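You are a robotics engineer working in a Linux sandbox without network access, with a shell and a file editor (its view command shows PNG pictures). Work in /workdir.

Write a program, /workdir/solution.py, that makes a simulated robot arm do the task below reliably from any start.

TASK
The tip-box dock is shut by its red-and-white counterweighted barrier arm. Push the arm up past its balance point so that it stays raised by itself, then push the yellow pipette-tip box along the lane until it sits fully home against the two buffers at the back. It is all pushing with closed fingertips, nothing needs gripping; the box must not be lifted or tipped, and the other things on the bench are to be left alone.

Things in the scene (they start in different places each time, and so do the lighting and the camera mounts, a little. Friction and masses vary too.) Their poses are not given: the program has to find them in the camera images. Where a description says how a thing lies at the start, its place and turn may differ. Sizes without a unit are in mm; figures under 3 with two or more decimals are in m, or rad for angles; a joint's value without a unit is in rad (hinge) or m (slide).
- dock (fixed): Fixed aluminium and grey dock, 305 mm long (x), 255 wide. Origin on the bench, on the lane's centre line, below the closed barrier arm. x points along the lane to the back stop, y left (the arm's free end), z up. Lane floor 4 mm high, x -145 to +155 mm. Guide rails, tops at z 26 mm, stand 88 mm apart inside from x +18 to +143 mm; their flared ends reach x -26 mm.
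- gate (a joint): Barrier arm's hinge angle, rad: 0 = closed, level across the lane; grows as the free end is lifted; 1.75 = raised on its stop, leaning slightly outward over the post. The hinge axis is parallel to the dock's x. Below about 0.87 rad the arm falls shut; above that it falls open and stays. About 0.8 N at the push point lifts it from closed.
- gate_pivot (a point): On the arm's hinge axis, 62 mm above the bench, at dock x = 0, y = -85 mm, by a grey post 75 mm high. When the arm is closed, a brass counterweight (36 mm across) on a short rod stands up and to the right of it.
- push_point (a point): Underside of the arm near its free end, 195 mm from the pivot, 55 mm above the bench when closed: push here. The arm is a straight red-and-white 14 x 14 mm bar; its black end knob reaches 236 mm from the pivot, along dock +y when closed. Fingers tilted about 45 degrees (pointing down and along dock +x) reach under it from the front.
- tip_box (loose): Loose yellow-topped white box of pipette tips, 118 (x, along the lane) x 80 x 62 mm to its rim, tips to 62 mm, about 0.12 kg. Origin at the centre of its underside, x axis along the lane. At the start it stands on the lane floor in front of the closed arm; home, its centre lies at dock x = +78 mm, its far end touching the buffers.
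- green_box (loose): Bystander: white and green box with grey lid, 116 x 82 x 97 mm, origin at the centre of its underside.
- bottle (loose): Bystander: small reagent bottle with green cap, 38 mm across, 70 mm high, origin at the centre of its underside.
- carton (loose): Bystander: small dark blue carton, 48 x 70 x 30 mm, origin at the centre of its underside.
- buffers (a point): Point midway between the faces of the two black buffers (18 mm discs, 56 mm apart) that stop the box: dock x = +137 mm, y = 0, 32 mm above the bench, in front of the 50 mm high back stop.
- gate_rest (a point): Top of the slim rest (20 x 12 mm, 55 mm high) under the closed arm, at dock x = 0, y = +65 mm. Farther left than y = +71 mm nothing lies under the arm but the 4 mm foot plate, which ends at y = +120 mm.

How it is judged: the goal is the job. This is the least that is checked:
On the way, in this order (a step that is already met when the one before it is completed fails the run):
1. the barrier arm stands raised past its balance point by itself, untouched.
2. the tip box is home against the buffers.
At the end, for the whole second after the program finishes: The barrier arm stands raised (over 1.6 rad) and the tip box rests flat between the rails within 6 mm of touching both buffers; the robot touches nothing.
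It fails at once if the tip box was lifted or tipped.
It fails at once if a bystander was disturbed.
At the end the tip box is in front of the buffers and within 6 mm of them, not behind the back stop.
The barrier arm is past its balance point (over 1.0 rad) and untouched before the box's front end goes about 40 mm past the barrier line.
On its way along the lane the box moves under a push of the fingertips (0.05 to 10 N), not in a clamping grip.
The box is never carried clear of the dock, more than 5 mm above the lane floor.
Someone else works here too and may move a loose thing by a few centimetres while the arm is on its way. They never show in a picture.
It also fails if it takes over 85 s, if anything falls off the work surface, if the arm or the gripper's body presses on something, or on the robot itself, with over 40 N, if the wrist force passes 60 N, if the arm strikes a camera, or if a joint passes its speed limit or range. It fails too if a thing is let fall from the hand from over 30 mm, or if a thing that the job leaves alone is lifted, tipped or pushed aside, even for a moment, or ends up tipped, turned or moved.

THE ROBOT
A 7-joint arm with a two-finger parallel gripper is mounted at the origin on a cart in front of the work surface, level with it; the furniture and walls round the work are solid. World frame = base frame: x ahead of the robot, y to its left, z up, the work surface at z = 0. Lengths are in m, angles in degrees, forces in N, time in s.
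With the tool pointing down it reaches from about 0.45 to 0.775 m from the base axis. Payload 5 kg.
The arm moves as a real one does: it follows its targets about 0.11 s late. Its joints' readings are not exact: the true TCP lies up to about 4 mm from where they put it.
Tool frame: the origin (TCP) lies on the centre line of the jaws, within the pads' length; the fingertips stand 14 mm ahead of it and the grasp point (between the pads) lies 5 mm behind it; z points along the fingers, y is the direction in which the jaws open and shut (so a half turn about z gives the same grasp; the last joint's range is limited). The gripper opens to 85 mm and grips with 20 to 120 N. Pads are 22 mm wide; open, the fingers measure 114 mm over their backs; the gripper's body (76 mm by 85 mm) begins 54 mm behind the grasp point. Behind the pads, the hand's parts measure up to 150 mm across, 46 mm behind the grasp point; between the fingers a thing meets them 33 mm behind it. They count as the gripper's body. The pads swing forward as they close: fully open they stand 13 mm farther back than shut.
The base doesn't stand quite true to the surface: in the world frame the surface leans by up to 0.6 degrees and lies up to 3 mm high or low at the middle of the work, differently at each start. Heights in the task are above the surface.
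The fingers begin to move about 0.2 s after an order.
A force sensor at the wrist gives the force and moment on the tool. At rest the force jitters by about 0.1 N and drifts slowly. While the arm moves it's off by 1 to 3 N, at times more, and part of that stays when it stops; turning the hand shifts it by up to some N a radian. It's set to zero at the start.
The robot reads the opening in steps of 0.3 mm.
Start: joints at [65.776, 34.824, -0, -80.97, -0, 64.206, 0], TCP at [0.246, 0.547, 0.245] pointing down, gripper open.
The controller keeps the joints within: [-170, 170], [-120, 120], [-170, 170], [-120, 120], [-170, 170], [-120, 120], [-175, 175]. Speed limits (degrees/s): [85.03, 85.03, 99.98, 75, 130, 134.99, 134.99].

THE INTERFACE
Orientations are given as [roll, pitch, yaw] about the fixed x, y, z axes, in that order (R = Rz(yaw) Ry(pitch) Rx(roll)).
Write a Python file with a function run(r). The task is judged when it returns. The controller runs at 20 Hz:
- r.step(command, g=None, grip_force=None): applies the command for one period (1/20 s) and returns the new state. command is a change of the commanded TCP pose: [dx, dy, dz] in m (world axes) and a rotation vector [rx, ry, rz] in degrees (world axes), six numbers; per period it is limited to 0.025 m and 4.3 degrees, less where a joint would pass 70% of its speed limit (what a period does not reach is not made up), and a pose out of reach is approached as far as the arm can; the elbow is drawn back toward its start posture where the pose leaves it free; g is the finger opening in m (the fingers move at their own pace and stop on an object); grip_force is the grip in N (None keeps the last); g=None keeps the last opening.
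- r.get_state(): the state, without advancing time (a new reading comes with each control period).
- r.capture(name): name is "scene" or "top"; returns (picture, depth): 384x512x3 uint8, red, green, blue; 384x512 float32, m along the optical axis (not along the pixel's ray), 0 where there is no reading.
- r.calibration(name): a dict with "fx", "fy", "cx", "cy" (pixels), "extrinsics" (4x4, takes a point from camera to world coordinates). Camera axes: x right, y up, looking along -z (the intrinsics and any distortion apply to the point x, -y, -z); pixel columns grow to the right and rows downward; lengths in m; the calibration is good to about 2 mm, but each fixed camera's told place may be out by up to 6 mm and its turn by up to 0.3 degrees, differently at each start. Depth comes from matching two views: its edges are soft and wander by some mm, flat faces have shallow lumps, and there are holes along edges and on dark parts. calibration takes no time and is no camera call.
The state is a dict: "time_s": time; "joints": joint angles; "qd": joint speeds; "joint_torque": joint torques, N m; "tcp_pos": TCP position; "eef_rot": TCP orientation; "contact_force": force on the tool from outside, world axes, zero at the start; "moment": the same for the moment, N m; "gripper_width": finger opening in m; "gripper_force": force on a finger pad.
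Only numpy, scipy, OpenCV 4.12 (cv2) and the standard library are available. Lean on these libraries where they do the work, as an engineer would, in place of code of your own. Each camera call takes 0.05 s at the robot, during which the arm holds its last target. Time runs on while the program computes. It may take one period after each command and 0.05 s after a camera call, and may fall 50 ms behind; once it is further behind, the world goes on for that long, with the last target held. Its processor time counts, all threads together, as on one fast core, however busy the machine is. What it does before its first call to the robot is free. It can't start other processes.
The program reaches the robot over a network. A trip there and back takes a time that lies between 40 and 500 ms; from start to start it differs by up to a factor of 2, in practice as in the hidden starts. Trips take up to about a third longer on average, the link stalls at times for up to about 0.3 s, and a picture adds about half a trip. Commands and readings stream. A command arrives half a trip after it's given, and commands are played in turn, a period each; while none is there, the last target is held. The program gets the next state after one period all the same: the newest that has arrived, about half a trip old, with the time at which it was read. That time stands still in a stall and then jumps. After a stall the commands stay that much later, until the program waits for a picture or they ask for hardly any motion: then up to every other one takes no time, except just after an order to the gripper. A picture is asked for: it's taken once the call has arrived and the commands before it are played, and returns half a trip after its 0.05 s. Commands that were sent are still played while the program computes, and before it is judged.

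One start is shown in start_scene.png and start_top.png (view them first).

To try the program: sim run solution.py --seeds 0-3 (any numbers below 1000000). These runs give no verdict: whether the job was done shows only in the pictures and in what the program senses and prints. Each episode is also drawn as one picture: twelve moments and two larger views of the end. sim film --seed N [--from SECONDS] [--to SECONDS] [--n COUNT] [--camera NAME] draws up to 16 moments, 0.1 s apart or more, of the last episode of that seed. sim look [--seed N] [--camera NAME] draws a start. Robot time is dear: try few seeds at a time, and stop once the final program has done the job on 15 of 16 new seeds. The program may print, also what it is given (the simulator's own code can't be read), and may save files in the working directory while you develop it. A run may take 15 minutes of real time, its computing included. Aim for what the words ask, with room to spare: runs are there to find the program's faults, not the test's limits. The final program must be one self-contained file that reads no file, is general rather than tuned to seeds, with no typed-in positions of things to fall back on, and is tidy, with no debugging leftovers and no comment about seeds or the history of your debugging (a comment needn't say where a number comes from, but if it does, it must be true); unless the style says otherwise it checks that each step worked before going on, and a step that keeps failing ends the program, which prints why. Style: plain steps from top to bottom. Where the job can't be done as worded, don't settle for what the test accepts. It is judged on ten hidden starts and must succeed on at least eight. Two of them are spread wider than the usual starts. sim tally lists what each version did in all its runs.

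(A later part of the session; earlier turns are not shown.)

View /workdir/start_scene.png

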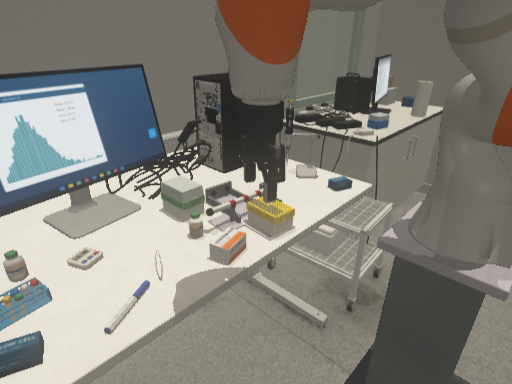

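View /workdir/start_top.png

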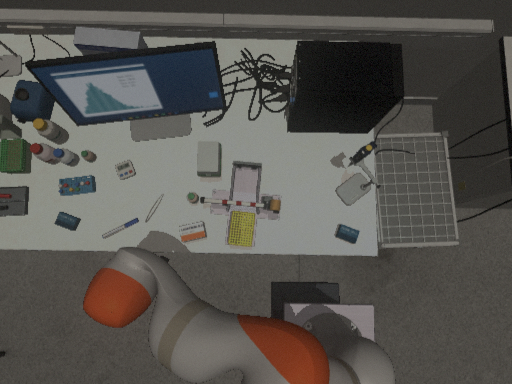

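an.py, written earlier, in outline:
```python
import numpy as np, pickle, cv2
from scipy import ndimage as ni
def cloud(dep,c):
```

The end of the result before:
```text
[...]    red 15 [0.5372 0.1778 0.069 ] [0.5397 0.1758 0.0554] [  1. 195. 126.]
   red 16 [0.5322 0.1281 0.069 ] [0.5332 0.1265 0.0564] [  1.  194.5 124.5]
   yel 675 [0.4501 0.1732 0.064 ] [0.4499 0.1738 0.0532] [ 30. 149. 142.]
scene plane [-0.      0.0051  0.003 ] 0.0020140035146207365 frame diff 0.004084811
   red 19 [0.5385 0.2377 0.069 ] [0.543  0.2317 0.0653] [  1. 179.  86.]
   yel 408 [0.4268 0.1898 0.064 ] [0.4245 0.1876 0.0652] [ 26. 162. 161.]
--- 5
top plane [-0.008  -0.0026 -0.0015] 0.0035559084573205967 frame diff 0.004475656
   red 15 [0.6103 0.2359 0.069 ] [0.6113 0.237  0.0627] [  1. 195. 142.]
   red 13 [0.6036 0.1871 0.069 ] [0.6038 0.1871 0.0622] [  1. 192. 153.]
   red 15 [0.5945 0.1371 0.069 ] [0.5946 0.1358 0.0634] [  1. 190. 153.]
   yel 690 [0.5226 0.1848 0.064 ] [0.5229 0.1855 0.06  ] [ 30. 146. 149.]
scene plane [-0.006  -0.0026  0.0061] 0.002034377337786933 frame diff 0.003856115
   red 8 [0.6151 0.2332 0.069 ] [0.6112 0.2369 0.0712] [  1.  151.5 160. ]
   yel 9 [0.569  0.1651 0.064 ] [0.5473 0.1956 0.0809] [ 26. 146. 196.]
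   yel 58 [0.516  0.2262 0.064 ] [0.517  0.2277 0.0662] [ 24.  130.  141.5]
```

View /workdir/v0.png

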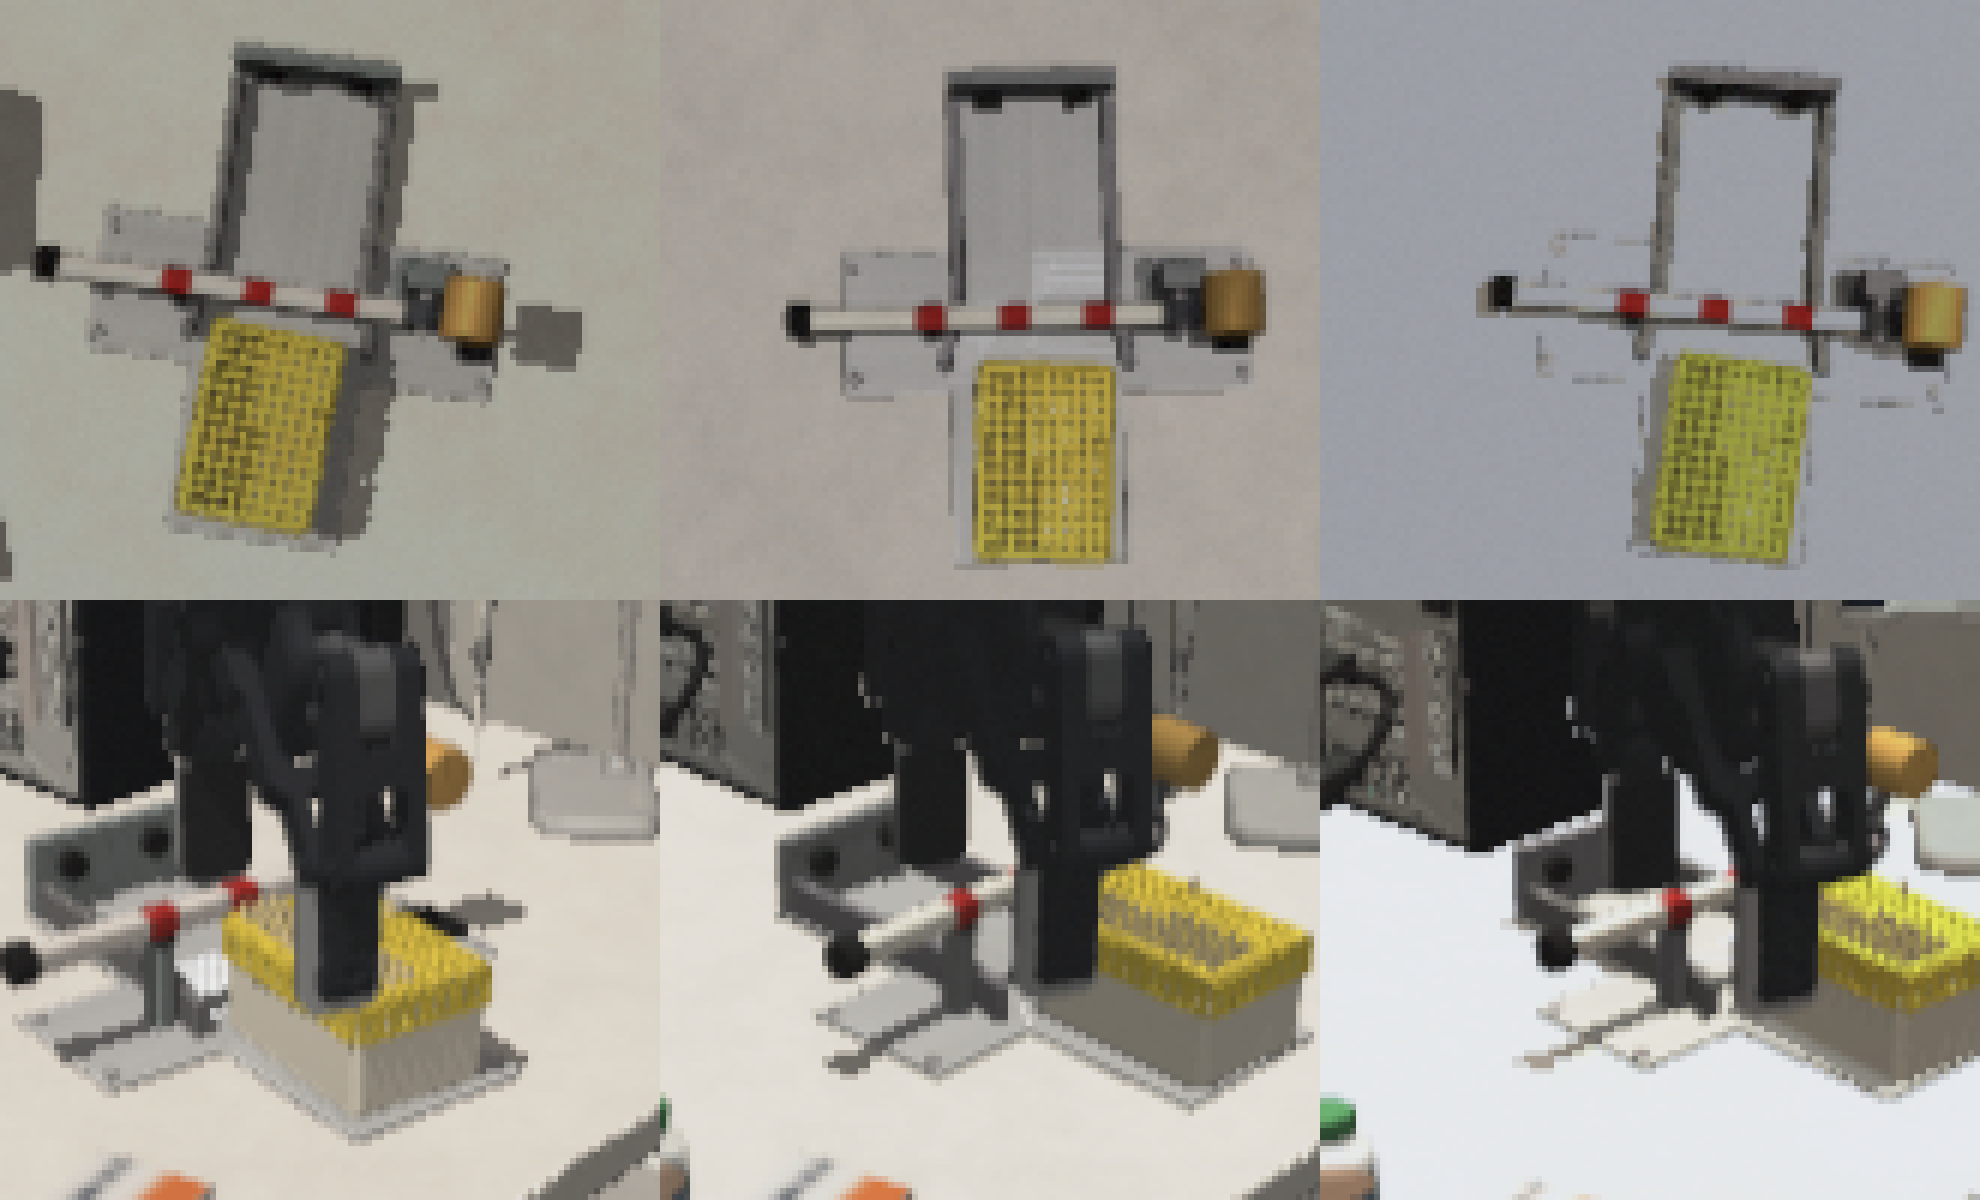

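```bash
cd /workdir; cat > an2.py <<'E'
from an import *
from scipy.optimize import least_squares
from scipy.special import ndtr
def slab(v,a,b,s=.004): return ndtr((v-a)/s)-ndtr((v-b)/s)
for k in range(6):
    d=pickle.load(open(f'data/g{k}.pkl','rb'));c=d['top_cal']
    im=np.mean([x[0] for x in d['top']],0).astype('u1');D=np.array([x[1] for x in d['top']]);dep=D.sum(0)/np.maximum((D>0).sum(0),1)
    P=cloud(dep,c)
    m=(dep>0)&(abs(P[...,2])<.02)&(P[...,0]>.42)&(P[...,0]<.8)&(P[...,1]>-.1)&(P[...,1]<.6);z0=np.median(P[m][:,2])
    f=im.astype(float)
    h=cv2.cvtColor(im,cv2.COLOR_RGB2HSV)
    ok=(abs(P[...,2]-.06)<.04)&(P[...,1]<.5)
    red=((h[...,0]<6)|(h[...,0]>170))&(h[...,1]>110)&(h[...,2]>50)&ok
    N,l,s,ce=cv2.connectedComponentsWithStats(red.astype('u1'))
    w=np.clip(f[...,0]-f[...,1]-10,0,None)
    B=[]
    for i in range(1,N):
        if s[i,4]>5:
            mm=ni.binary_dilation(l==i);B.append(onz(np.array(ni.center_of_mass(w*mm))[::-1],c,.069+z0)[0,:2])
    B=np.array(B);B=B[np.argsort(B[:,1])];e=B[2]-B[0];yaw=np.arctan2(-e[0],e[1]);o=B.mean(0)
    def loc(Q,p):
        R=np.array([[np.cos(p[2]),-np.sin(p[2])],[np.sin(p[2]),np.cos(p[2])]]);return (Q[...,:2]-p[:2])@R
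    p0=np.r_[o-.013*e/.1,yaw];L=loc(P,p0);sel=(dep>0)&(L[...,0]>.035)&(L[...,0]<.175)&(abs(L[...,1])<.075)&(P[...,2]<.07)
    Q=P[sel]
    def res(p):
        x,y=loc(Q,p).T
        return p[3]+p[4]*slab(abs(y),.044,.052)*slab(x,0,.143)+p[5]*slab(x,.141,.155)*slab(y,-.052,.052)-Q[:,2]
    s=least_squares(res,np.r_[p0,0,.02,.04],loss='soft_l1',f_scale=.004,x_scale=[.01,.01,.1,.01,.01,.01]);p=s.x
    print(k,'yaw',np.degrees([yaw,p[2]]),p,'bands',loc(B,p).ravel()*1e3)
    kn=(h[...,2]<45)&(abs(L[...,0])<.02)&(abs(L[...,1]-.14)<.03);v,u=np.nonzero(kn)
    print('  knob',loc(onz([u.mean(),v.mean()],c,.066+z0),p)*1e3,len(u))
    yel=(h[...,0]>19)&(h[...,0]<38)&(h[...,1]>100)&(L[...,0]<-.005)&(L[...,0]>-.2)&(abs(L[...,1])<.08)
    v,u=np.nonzero(yel);Y=loc(onz(np.c_[u,v],c,.06+z0),p)*1e3
    print('  box',cv2.minAreaRect(Y.astype('f4')))
E
python3 an2.py
```

```text
0 yaw [-9.775  -8.1164] [ 0.5459  0.2452 -0.1417  0.0004  0.021   0.0499] bands [ -4.6057 -31.9979  -3.0317  18.3108  -1.7095  68.0199]
  knob [[  2.3416 147.6238]] 16
  box ((-99.19404602050781, 430.9735412597656), (914.77001953125, 310.5234069824219), 79.35389709472656)
1 yaw [-11.3014 -12.2744] [ 0.5661  0.1606 -0.2142  0.0084  0.0228  0.0499] bands [ -1.1941 -36.368   -2.058   13.8432  -2.8917  63.5903]
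  knob [[ -2.7806 141.5718]] 15
  box ((-77.74459838867188, 2.447620391845703), (116.93717193603516, 83.3236083984375), 2.8592922687530518)
2 yaw [0.3144 1.6061] [ 0.53    0.1886  0.028  -0.0015  0.0222  0.0477] bands [ -4.6357 -32.1876  -3.5616  17.8387  -2.3805  67.8264]
  knob [[ -0.5412 145.3135]] 15
  box ((50.18649673461914, -86.510498046875), (1374.8616943359375, 465.64434814453125), 64.50581359863281)
3 yaw [7.4937 7.5662] [ 0.5365  0.1498  0.1321 -0.0009  0.0232  0.0487] bands [ -2.1189 -35.3995  -2.1366  14.645   -1.9919  64.9798]
  knob [[ -1.5452 144.8926]] 15
  box ((-86.37643432617188, -0.23789215087890625), (84.69701385498047, 119.89131164550781), 88.99591827392578)
4 yaw [-5.8841 -7.7411] [ 0.5409  0.1653 -0.1351 -0.0036  0.0219  0.048 ] bands [ -2.2711 -37.4984  -3.8404  12.4579  -5.498   62.0283]
  knob [[ -6.3684 140.9953]] 15
  box ((-89.58503723144531, -6.108757019042969), (82.28178405761719, 117.20503234863281), 88.21245574951172)
5 yaw [ -9.9622 -11.7522] [ 0.6022  0.173  -0.2051  0.0009  0.0224  0.0469] bands [  0.3689 -36.7244  -1.1572  13.3949  -2.7469  62.979 ]
  knob [[ -5.239  140.3032]] 15
  box ((-78.90421295166016, -5.397708892822266), (81.96383666992188, 118.81576538085938), 88.66610717773438)
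```

```bash
cd /workdir; cat > solution.py <<'E'
"""Raise the dock's barrier arm, then push the tip box home, with closed fingertips.

Lengths are in m, hand angles in degrees, the barrier's angle in rad.
Unless named otherwise, points are in the dock's frame.
"""
import itertools

import cv2
import numpy as np
from scipy import ndimage
from scipy.spatial import cKDTree
from scipy.spatial.transform import Rotation

PERIOD = 0.05

# Dock, barrier arm and box
PIVOT = np.array([0.0, -0.085, 0.062])
BAR_HALF = 0.007
BAND_PITCH = 0.050          # three red bands, at 1, 2 and 3 pitches from the pivot
BOX_LENGTH, BOX_WIDTH, BOX_TOP = 0.118, 0.080, 0.066
HOME_X = 0.078

# Robot
TIP_AHEAD = 0.014           # fingertips ahead of the TCP
PAD_HALF = 0.011
WRIST_BEHIND = 0.2995       # wrist centre behind the fingertips
SHOULDER = np.array([0.0, 0.0, 0.36])
MIN_REACH = 0.425           # shoulder to wrist; the elbow meets its limit at 0.41

HOVER_Z = 0.125
HOOK_Z = 0.025
LIFT_ANGLE = 1.15


class Failure(Exception):
    """A step did not work."""


class Dock:
    """The dock's frame in the world."""

    def __init__(self, origin, yaw):
        self.origin = np.array([origin[0], origin[1], 0.0])
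        self.rot = Rotation.from_euler("z", yaw)

    def to_world(self, points):
        return self.rot.apply(points) + self.origin

    def from_world(self, points):
        return self.rot.inv().apply(points - self.origin)

    def pose(self, tip, tilt, lean=0.0):
        """World pose of fingertips that point down, tilted toward +x, the hand leaning to +y."""
        hand = Rotation.from_euler("xyx", [180.0, -tilt, -lean], degrees=True)
        return self.to_world(tip), self.rot * hand


class View:
    """A picture with its depth and calibration."""

    def __init__(self, r, name):
        self.rgb, self.depth = r.capture(name)
        self.hsv = cv2.cvtColor(self.rgb, cv2.COLOR_RGB2HSV)
        cal = r.calibration(name)
        self.focal = np.array([cal["fx"], -cal["fy"]])
        self.centre = np.array([cal["cx"], cal["cy"]])
        self.axes, self.eye = cal["extrinsics"][:3, :3], cal["extrinsics"][:3, 3]

    def rays(self, pixels):
        flat = (np.atleast_2d(pixels) - self.centre) / self.focal
        return np.c_[flat, -np.ones(len(flat))] @ self.axes.T

    def at_height(self, pixels, z):
        """World points where the pixels' rays meet the level z."""
        rays = self.rays(pixels)
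        return self.eye + rays * ((z - self.eye[2]) / rays[:, 2:])

    def project(self, points):
        local = (np.atleast_2d(points) - self.eye) @ self.axes
        return local[:, :2] / -local[:, 2:] * self.focal + self.centre

    def points(self, mask=True):
        """World points of the masked pixels that have a depth."""
        mask = mask & (self.depth > 0)
        return self.eye + self.rays(pixels_of(mask)) * self.depth[mask][:, None]

    def red(self):
        hue, sat, val = cv2.split(self.hsv)
        return ((hue < 7) | (hue > 170)) & (sat > 110) & (val > 40)

    def yellow(self):
        hue, sat, val = cv2.split(self.hsv)
        return (hue > 20) & (hue < 39) & (sat > 100) & (val > 40)


def pixels_of(mask):
    return np.argwhere(mask)[:, ::-1].astype(float)


def find_box_outline(view):
    """World outline (centre, sides, angle) of the box's yellow top, from above."""
    mask = cv2.morphologyEx(view.yellow().astype(np.uint8), cv2.MORPH_CLOSE, np.ones((3, 3)))
    count, labels, stats, _ = cv2.connectedComponentsWithStats(mask)
    for i in np.argsort(-stats[1:, cv2.CC_STAT_AREA])[:5] + 1:
        top = view.at_height(pixels_of(labels == i), BOX_TOP - 0.006)[:, :2]
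        centre, sides, angle = cv2.minAreaRect(top.astype(np.float32))
        if sides[0] < sides[1]:
            sides, angle = sides[::-1], angle + 90.0
        if np.allclose(sides, (BOX_LENGTH, BOX_WIDTH), atol=0.010):
            return np.array([*centre, 0.0]), np.radians(angle)
    raise Failure("the tip box is not in plain view")


def find_box(view, dock):
    """The box's x, y and turn (rad) in the dock's frame."""
    centre, angle = find_box_outline(view)
    x, y, _ = dock.from_world(centre)
    turn = (angle - dock.rot.as_rotvec()[2] + np.pi / 2) % np.pi - np.pi / 2
    return np.array([x, y, turn])


def find_dock(view):
    """The dock's frame, from the three red bands of the closed arm just beyond the box."""
    box, _ = find_box_outline(view)
    labels, count = ndimage.label(view.red())
    redness = np.clip(view.rgb[..., 0].astype(float) - view.rgb[..., 1] - 10, 1e-3, None)
    grown = ndimage.grey_dilation(labels, size=3)
    spots = np.array(ndimage.center_of_mass(redness, grown, np.unique(grown)[1:])).reshape(-1, 2)
    spots = view.at_height(spots[:, ::-1], PIVOT[2] + BAR_HALF)
    spots = spots[np.linalg.norm((spots - box)[:, :2], axis=1) < 0.2]
    for right, middle, left in itertools.permutations(spots, 3):
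        across = left - right
        yaw = np.arctan2(-across[0], across[1])
        dock = Dock((right + middle + left) / 3, yaw)
        if (abs(np.linalg.norm(across) - 2 * BAND_PITCH) < 0.006
                and np.linalg.norm((left + right) / 2 - middle) < 0.004
                and dock.from_world(box)[0] < 0):
            return Dock(dock.to_world([0.0, -PIVOT[1] - 2 * BAND_PITCH, 0.0]), yaw)
    raise Failure("the barrier arm's red bands are not in view")


def reach(pose):
    tip, rot = pose
    return np.linalg.norm(tip - rot.apply([0, 0, WRIST_BEHIND]) - SHOULDER)


class Arm:
    """Moves the fingertips in straight lines, keeping track of the commanded pose."""

    def __init__(self, r):
        self.r = r
        self.state = r.get_state()
        self.tip, self.rot = self.measured()

    def measured(self):
        rot = Rotation.from_euler("xyz", self.state["eef_rot"], degrees=True)
        return self.state["tcp_pos"] + rot.apply([0, 0, TIP_AHEAD]), rot

    def command(self, tip, rot):
        back = [0, 0, -TIP_AHEAD]
        shift = tip + rot.apply(back) - self.tip - self.rot.apply(back)
        turn = (rot * self.rot.inv()).as_rotvec(degrees=True)
        self.state = self.r.step(np.r_[shift, turn], g=0.0)
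        self.tip, self.rot = tip, rot

    def follow(self, poses, speed, turn_speed=40.0):
        """Pass through the poses with a smooth start and stop."""
        tips = np.array([self.tip] + [p[0] for p in poses])
        rots = [self.rot] + [p[1] for p in poses]
        turns = [(b * a.inv()).as_rotvec() for a, b in zip(rots, rots[1:])]
        spans = np.maximum(np.linalg.norm(np.diff(tips, axis=0), axis=1) / speed,
                           np.degrees(np.linalg.norm(turns, axis=1)) / turn_speed) + 1e-6
        times = np.r_[0, np.cumsum(spans)]
        pace = np.convolve(np.ones(int(times[-1] / PERIOD) + 1), np.hanning(10)[1:-1])
        for t in np.cumsum(pace) / pace.sum() * times[-1]:
            i = min(np.searchsorted(times, t), len(spans)) - 1
            part = (t - times[i]) / spans[i]
            self.command(tips[i] + part * (tips[i + 1] - tips[i]),
                         Rotation.from_rotvec(part * turns[i]) * rots[i])

    def settle(self):
        for _ in range(40):
            self.command(self.tip, self.rot)
            tip, rot = self.measured()
            if np.linalg.norm(tip - self.tip) < 0.001 and np.abs(self.state["qd"]).max() < 0.5:
                return
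        print("unsettled", tip - self.tip, (rot * self.rot.inv()).magnitude())


def hook_x(tilt):
    sin, cos = np.sin(np.radians(tilt)), np.cos(np.radians(tilt))
    return -BAR_HALF + (0.045 * sin - 0.0195 * cos - PAD_HALF * cos) / 2


def lift_path(dock, radius, tilt, lean_low, lean_high):
    x, y = hook_x(tilt), PIVOT[1] + radius
    poses = [dock.pose([-0.05, y, HOVER_Z], tilt, lean_low),
             dock.pose([-0.04, y, HOOK_Z], tilt, lean_low),
             dock.pose([x, y, HOOK_Z], tilt, lean_low)]
    for part in np.linspace(0, 1, 9):
        angle = part * LIFT_ANGLE
        gap = np.interp(part, [0, 1], [0.030, 0.018])
        tip = PIVOT + [x, radius * np.cos(angle) + gap * np.sin(angle),
                       radius * np.sin(angle) - gap * np.cos(angle)]
        poses.append(dock.pose(tip, tilt, lean_low + part * (lean_high - lean_low)))
    poses.append(dock.pose(tip + [-0.04, 0.06, 0.0], tilt, lean_high))
    return poses


def plan_lift(dock):
    for tilt, low, high in itertools.product((45, 40, 35, 30), (0, 10, 20, 30), (20, 35, 50)):
        path = lift_path(dock, 0.195, tilt, low, high)
        if min(map(reach, path)) > MIN_REACH:
            print("lift", tilt, low, high)
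            return path
    raise Failure("the barrier arm is out of reach")


def push_pose(dock, face_x, y, z=None):
    for tilt in np.arange(15.0, -25.0, -0.5):
        height = np.interp(tilt, [-15, 10], [0.044, 0.030])
        lead = PAD_HALF + max(0.0, -np.tan(np.radians(tilt))) * (BOX_TOP - height)
        if reach(dock.pose([face_x - lead, y, height], tilt)) > MIN_REACH:
            return dock.pose([face_x - lead, y, z or height], tilt)
    raise Failure("the box is out of reach")


def run(r):
    arm = Arm(r)
    start = arm.tip, arm.rot
    view = View(r, "top")
    dock = find_dock(view)
    def look(n):
        View(r, "scene")
        v = View(r, "top")
        try:
            b = find_box(v, dock)
        except Failure:
            b = None
        print(n, round(arm.state["time_s"], 1), b)
        return b
    print(dock.origin, dock.rot.as_rotvec(degrees=True)[2], find_box(view, dock))
    path = plan_lift(dock)
    arm.follow(path[:1], 0.2, 30); arm.settle(); look("hover")
    arm.follow(path[1:2], 0.08); arm.settle(); look("low")
    arm.follow(path[2:3], 0.03); arm.settle(); look("hooked")
    arm.follow(path[3:-1], 0.08); arm.settle(); look("lifted")
    arm.follow(path[-1:] + [start], 0.2, 30); arm.settle()
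    x, y, turn = look("back")
    rx, ry = x - BOX_LENGTH / 2 * np.cos(turn), y - BOX_LENGTH / 2 * np.sin(turn)
    arm.follow([push_pose(dock, rx - 0.02, ry, HOVER_Z)], 0.2, 30); arm.settle(); look("over")
    arm.follow([push_pose(dock, rx - 0.02, ry)], 0.06); arm.settle(); look("behind")
    end = HOME_X - BOX_LENGTH / 2
    xs = np.linspace(rx, end - 0.015, 12)
    arm.follow([push_pose(dock, x, np.interp(x, [rx, rx + 0.1], [ry, 0])) for x in xs], 0.04); arm.settle(); look("near")
    base = arm.state["contact_force"]
    for x in np.arange(end - 0.015, end + 0.015, 0.0001):
        arm.command(*push_pose(dock, x, 0))
        if dock.rot.inv().apply(base - arm.state["contact_force"])[0] > 4:
            break
    print("stop", x - end)
    arm.follow([push_pose(dock, x - 0.02, 0)], 0.04)
    arm.follow([push_pose(dock, x - 0.03, 0, 0.2), start], 0.2, 30); arm.settle(); look("end")
E
cat > harness.py <<'E'

_run = run
def run(r):
    import pickle, os
    np.set_printoptions(precision=4, suppress=True)
    log = dict(s=[], im=[])
    class W:
        def step(s, c, **k):
            st = r.step(c, **k); log['s'].append((np.array(c), st)); return st
        def get_state(s): return r.get_state()
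        def calibration(s, n): return r.calibration(n)
        def capture(s, n):
            x = r.capture(n); log['im'].append((n, x, r.calibration(n), r.get_state(), len(log['s']))); return x
    try: _run(W())
    finally:
        k = len([f for f in os.listdir('data') if f[0] == 'r']); print('log', k)
        pickle.dump(log, open('data/r%d.pkl' % k, 'wb'))
E
cat > kin.py <<'E'
import numpy as np, itertools, solution as S
from scipy.spatial.transform import Rotation as R
np.set_printoptions(precision=1,suppress=True,linewidth=160)
q0=np.radians([65.776,34.824,0,-80.97,0,64.206,0]);lim=np.radians([170,120,170,120,170,120,175]);vl=np.radians([85,85,100,75,130,135,135])
AX=np.array([[0,0,1],[0,1,0],[0,0,1],[0,-1,0],[0,0,1],[0,1,0],[0,0,1.]]);D=[.36,0,.42,0,.4,0,.2855]
def fk(q):
    p=np.zeros(3);M=np.eye(3);o=[];a=[]
    for i in range(7):
        o.append(p);a.append(M@AX[i]);M=M@R.from_rotvec(AX[i]*q[i]).as_matrix();p=p+M[:,2]*D[i]
    M=M@np.diag([-1,-1,1.]);a=np.array(a)
    return p,R.from_matrix(M),np.vstack([np.cross(a,p-np.array(o)).T,a.T])
class Fake:
    def __init__(s): s.q=q0.copy();s.Q=[];s.v=[]
    def get_state(s):
        p,r,_=fk(s.q);return dict(tcp_pos=p,eef_rot=r.as_euler('xyz',degrees=True),qd=np.zeros(7),contact_force=np.zeros(3),time_s=len(s.Q)*.05,gripper_width=0.)
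    def step(s,c,**k):
        p,r,_=fk(s.q);p=p+c[:3];r=R.from_rotvec(c[3:],degrees=True)*r;q=s.q.copy()
        for i in range(3):
            a,b,J=fk(q);e=np.r_[p-a,(r*b.inv()).as_rotvec()];Ji=J.T@np.linalg.inv(J@J.T+1e-6*np.eye(6))
            q=q+Ji@e+(i==0)*.05*(np.eye(7)-Ji@J)@((q0-q)*[0,0,1,0,0,0,0])
        s.v.append(abs(q-s.q)/.05/vl);s.q=q;s.Q.append(q);return s.get_state()
    def rep(s,n):
        Q=np.degrees(s.Q);print('  ',n,'t',len(Q)*.05,'max',abs(Q).max(0),'min|q6|',abs(Q[:,5]).min().round(),'v%',np.max(s.v,0)*100);s.Q=[];s.v=[]
if __name__=='__main__':
  print(Fake().get_state())
  for x,y,w in[(.546,.245,-10),(.53,.189,0),(.5365,.15,7.5),(.602,.173,-10),(.505,.125,17),(.505,.125,-17),(.51,.28,17),(.63,.28,17),(.63,.12,-17)]:
    print(x,y,w);d=S.Dock([x,y],np.radians(w));f=Fake();a=S.Arm(f);st=a.tip,a.rot
    try:
        p=S.plan_lift(d);a.follow(p[:1],.2,30);f.rep('go');a.follow(p[1:-1],.08);f.rep('lift');a.follow([p[-1],st],.2,30);f.rep('back')
    except S.Failure as e:print(e)
    a.follow([S.push_pose(d,-.165,0,.125)],.2,30);f.rep('go');a.follow([S.push_pose(d,x,0) for x in np.linspace(-.165,.02,12)],.05);f.rep('push')
E
python3 kin.py
```

```text
{'tcp_pos': array([0.2, 0.5, 0.2]), 'eef_rot': array([180. ,   0. ,  65.8]), 'qd': array([0., 0., 0., 0., 0., 0., 0.]), 'contact_force': array([0., 0., 0.]), 'time_s': 0.0, 'gripper_width': 0.0}
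0.546 0.245 -10
lift 45 0 20
   go t 3.25 max [ 85.   52.3  44.3 106.   29.4  64.2  96.7] min|q6| 17.0 v% [13.3 23.7 20.9 25.1 12.1 17.9 29.7]
   lift t 5.15 max [ 84.7  65.6  43.9 104.2  59.5  48.  112.2] min|q6| 10.0 v% [14.2 17.  11.9 10.2  7.  13.4  9.1]
   back t 3.45 max [ 58.   35.9  19.  103.   59.8  64.9  92. ] min|q6| 48.0 v% [11.5 11.9 15.4 23.  15.2 15.1 24.8]
   go t 2.95 max [ 56.   35.8  17.3 117.   11.1  64.9  58.7] min|q6| 30.0 v% [ 6.4 11.5 14.9 27.3  5.2 12.1 15.3]
   push t 6.0 max [ 52.7  47.5  12.4 117.7  20.7  30.2  69. ] min|q6| 15.0 v% [13.2  8.2 13.1  9.5  5.5  5.6  7.1]
0.53 0.189 0
lift 45 10 35
   go t 2.9000000000000004 max [ 91.8  51.6  51.2 116.7  37.2  64.2  92.3] min|q6| 8.0 v% [20.8 34.4 30.2 33.6 18.4 20.3 34.9]
   lift t 5.15 max [ 91.7  69.2  51.2 116.7  67.9  44.6 102.2] min|q6| 0.0 v% [14.  18.1 10.7 12.   8.8 14.1  7.3]
   back t 3.2 max [ 65.1  35.7  22.1 112.9  68.3  64.8  86. ] min|q6| 45.0 v% [ 9.5 14.6 20.7 26.6 19.  17.3 25.7]
   go t 2.5500000000000003 max [ 56.   35.6  15.3 116.9   9.8  64.7  20.2] min|q6| 43.0 v% [20.7 13.5 12.7 33.3  8.4  9.8  8.4]
   push t 5.8500000000000005 max [ 35.3  44.3  10.6 117.7   7.4  42.9  27.8] min|q6| 11.0 v% [ 6.7  8.1  6.6 10.7  2.9  8.3  3.4]
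0.5365 0.15 7.5
lift 40 30 50
   go t 2.6 max [ 84.   46.8  39.4 116.1  55.9  64.2  89.7] min|q6| 25.0 v% [12.3 28.9 21.9 35.1 22.7 17.8 37.2]
   lift t 5.15 max [ 83.   58.9  38.3 116.   78.6  56.2 113.2] min|q6| 24.0 v% [18.5 16.8 12.9 13.3  9.9 13.3 14. ]
   back t 3.1 max [ 55.5  35.9  19.1 114.6  78.6  65.   79.9] min|q6| 56.0 v% [17.3 14.8 15.9 27.3 21.1 14.9 24. ]
   go t 2.6 max [ 54.6  35.8  17.5 116.8  11.2  64.9  10.3] min|q6| 46.0 v% [24.6 15.5 12.5 36.4  9.3  9.5  4. ]
   push t 5.8500000000000005 max [ 23.2  43.5   6.  117.6   5.8  46.5   9.7] min|q6| 9.0 v% [ 2.9  8.1  2.9 11.3  1.2  9.   1.3]
0.602 0.173 -10
lift 45 0 20
   go t 3.25 max [ 77.3  53.   47.5 108.8  24.1  64.2  83. ] min|q6| 7.0 v% [11.1 26.8 23.6 28.6 11.5 18.8 26.7]
   lift t 5.15 max [ 77.2  67.7  47.4 106.8  55.9  35.2  91. ] min|q6| 0.0 v% [14.  14.  10.4 12.7  9.8 10.8  5.6]
   back t 3.45 max [ 57.   35.8  25.7 103.9  56.9  64.8  85.9] min|q6| 35.0 v% [ 8.6 15.8 22.7 24.  15.3 17.1 23.5]
   go t 2.95 max [ 55.7  35.7  16.  117.3  10.3  64.8  45.4] min|q6| 27.0 v% [12.4 13.6 14.7 31.4  5.  13.2 11.4]
   push t 6.0 max [ 40.2  49.3  11.6 117.9  16.4  27.4  53.8] min|q6| 13.0 v% [ 9.2  8.3  7.5 10.9  3.5  5.1  3.6]
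0.505 0.125 17
the barrier arm is out of reach
   go t 2.85 max [ 65.8  34.8  12.2 117.3   6.2  64.2   8.8] min|q6| 53.0 v% [27.7 13.8  5.7 35.1  4.3  6.   5.8]
   push t 5.8500000000000005 max [ 22.7  40.8  11.3 117.6   4.6  53.2   8.5] min|q6| 10.0 v% [ 5.2  8.   5.2 11.   2.1  9.2  1.9]
0.505 0.125 -17
lift 45 10 20
   go t 3.35 max [ 80.5  46.4  38.8 113.6  46.8  64.2 107.9] min|q6| 25.0 v% [ 8.8 19.9 15.8 30.3 15.6 16.3 31.1]
   lift t 5.15 max [ 78.8  58.8  37.7 117.3  67.8  48.2 129.7] min|q6| 22.0 v% [16.4 17.6 13.7  8.9  8.7 12.  12.2]
   back t 3.6500000000000004 max [ 54.   35.9  19.4 117.3  67.7  65.  100.8] min|q6| 48.0 v% [15.1 15.2 12.6 28.1 15.4 14.7 25.3]
   go t 3.1500000000000004 max [ 54.7  35.8  17.6 117.   14.7  64.9  27.5] min|q6| 48.0 v% [19.  10.9 12.6 26.  10.   6.7  8.9]
   push t 5.8500000000000005 max [ 34.6  42.3  15.2 117.7  15.2  47.7  39.5] min|q6| 13.0 v% [8.4 8.1 8.3 9.  4.3 7.4 4.9]
0.51 0.28 17
lift 45 20 35
   go t 2.45 max [102.4  54.1  52.2 116.5  43.6  64.2  88.6] min|q6| 9.0 v% [33.  45.  39.  35.2 24.2 23.2 41.9]
   lift t 5.15 max [102.4  72.   52.1 116.5  76.9  37.1 100.3] min|q6| 0.0 v% [14.2 18.  12.1 13.5  9.4 11.   8.5]
   back t 2.85 max [ 74.   35.6  24.4 115.5  77.3  64.7  87.3] min|q6| 37.0 v% [15.6 15.6 22.7 29.6 26.1 18.3 33.4]
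   go t 2.1 max [ 56.6  35.5  14.4 116.9   9.2  64.6  13.3] min|q6| 41.0 v% [20.4 14.8 12.3 38.4  7.5 12.2  6.6]
   push t 5.8500000000000005 max [ 38.4  45.3   6.5 117.7   3.7  40.8  17.5] min|q6| 10.0 v% [ 4.5  8.1  4.4 11.5  1.8  8.7  2.2]
0.63 0.28 17
lift 45 0 20
   go t 2.5500000000000003 max [ 69.1  45.3  34.9 111.   10.5  64.2  36.8] min|q6| 0.0 v% [11.2 24.5 25.8 32.7 14.8 25.8 17.9]
   lift t 5.15 max [ 74.2  58.9  51.1 110.9  13.1  18.7  36.1] min|q6| 0.0 v% [11.7 12.4 11.1 17.3  6.9  8.8  6.4]
   back t 2.8000000000000003 max [ 86.5  44.5  56.9 106.3   7.7  64.2  24.4] min|q6| 7.0 v% [40.7 27.9 33.6 28.  11.9 19.9 15.2]
   go t 2.35 max [ 68.2  34.9  11.4 114.8   5.9  64.2   6.3] min|q6| 23.0 v% [26.  13.9  6.4 37.7  4.4 17.4  5.9]
   push t 6.0 max [ 36.7  54.4  10.6 115.3   5.5  29.6   8.7] min|q6| 10.0 v% [ 3.7  7.9  3.7 13.7  2.3  5.1  1.9]
0.63 0.12 -17
lift 45 0 20
   go t 3.45 max [ 70.   53.4  45.3 107.4  24.8  64.2  85.2] min|q6| 10.0 v% [ 5.7 24.3 19.8 28.2 10.8 17.6 24.8]
   lift t 5.15 max [ 69.   67.5  45.2 102.9  57.6  39.5  95.8] min|q6| 3.0 v% [14.2 14.1  8.9 12.8  8.2 11.3  6.9]
   back t 3.6500000000000004 max [ 54.1  36.3  19.2 101.1  58.3  64.9  86. ] min|q6| 40.0 v% [10.3 15.6 18.8 23.7 14.4 16.  21.5]
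   go t 3.1500000000000004 max [ 54.8  35.8  17.5 115.7  11.2  64.9  50.9] min|q6| 26.0 v% [12.7 14.1 15.6 31.3  5.1 13.2 11.9]
   push t 6.0 max [ 37.8  50.7  13.5 116.2  18.4  28.1  59.3] min|q6| 14.0 v% [ 9.5  8.2  4.  11.   3.   4.9  3.3]
```

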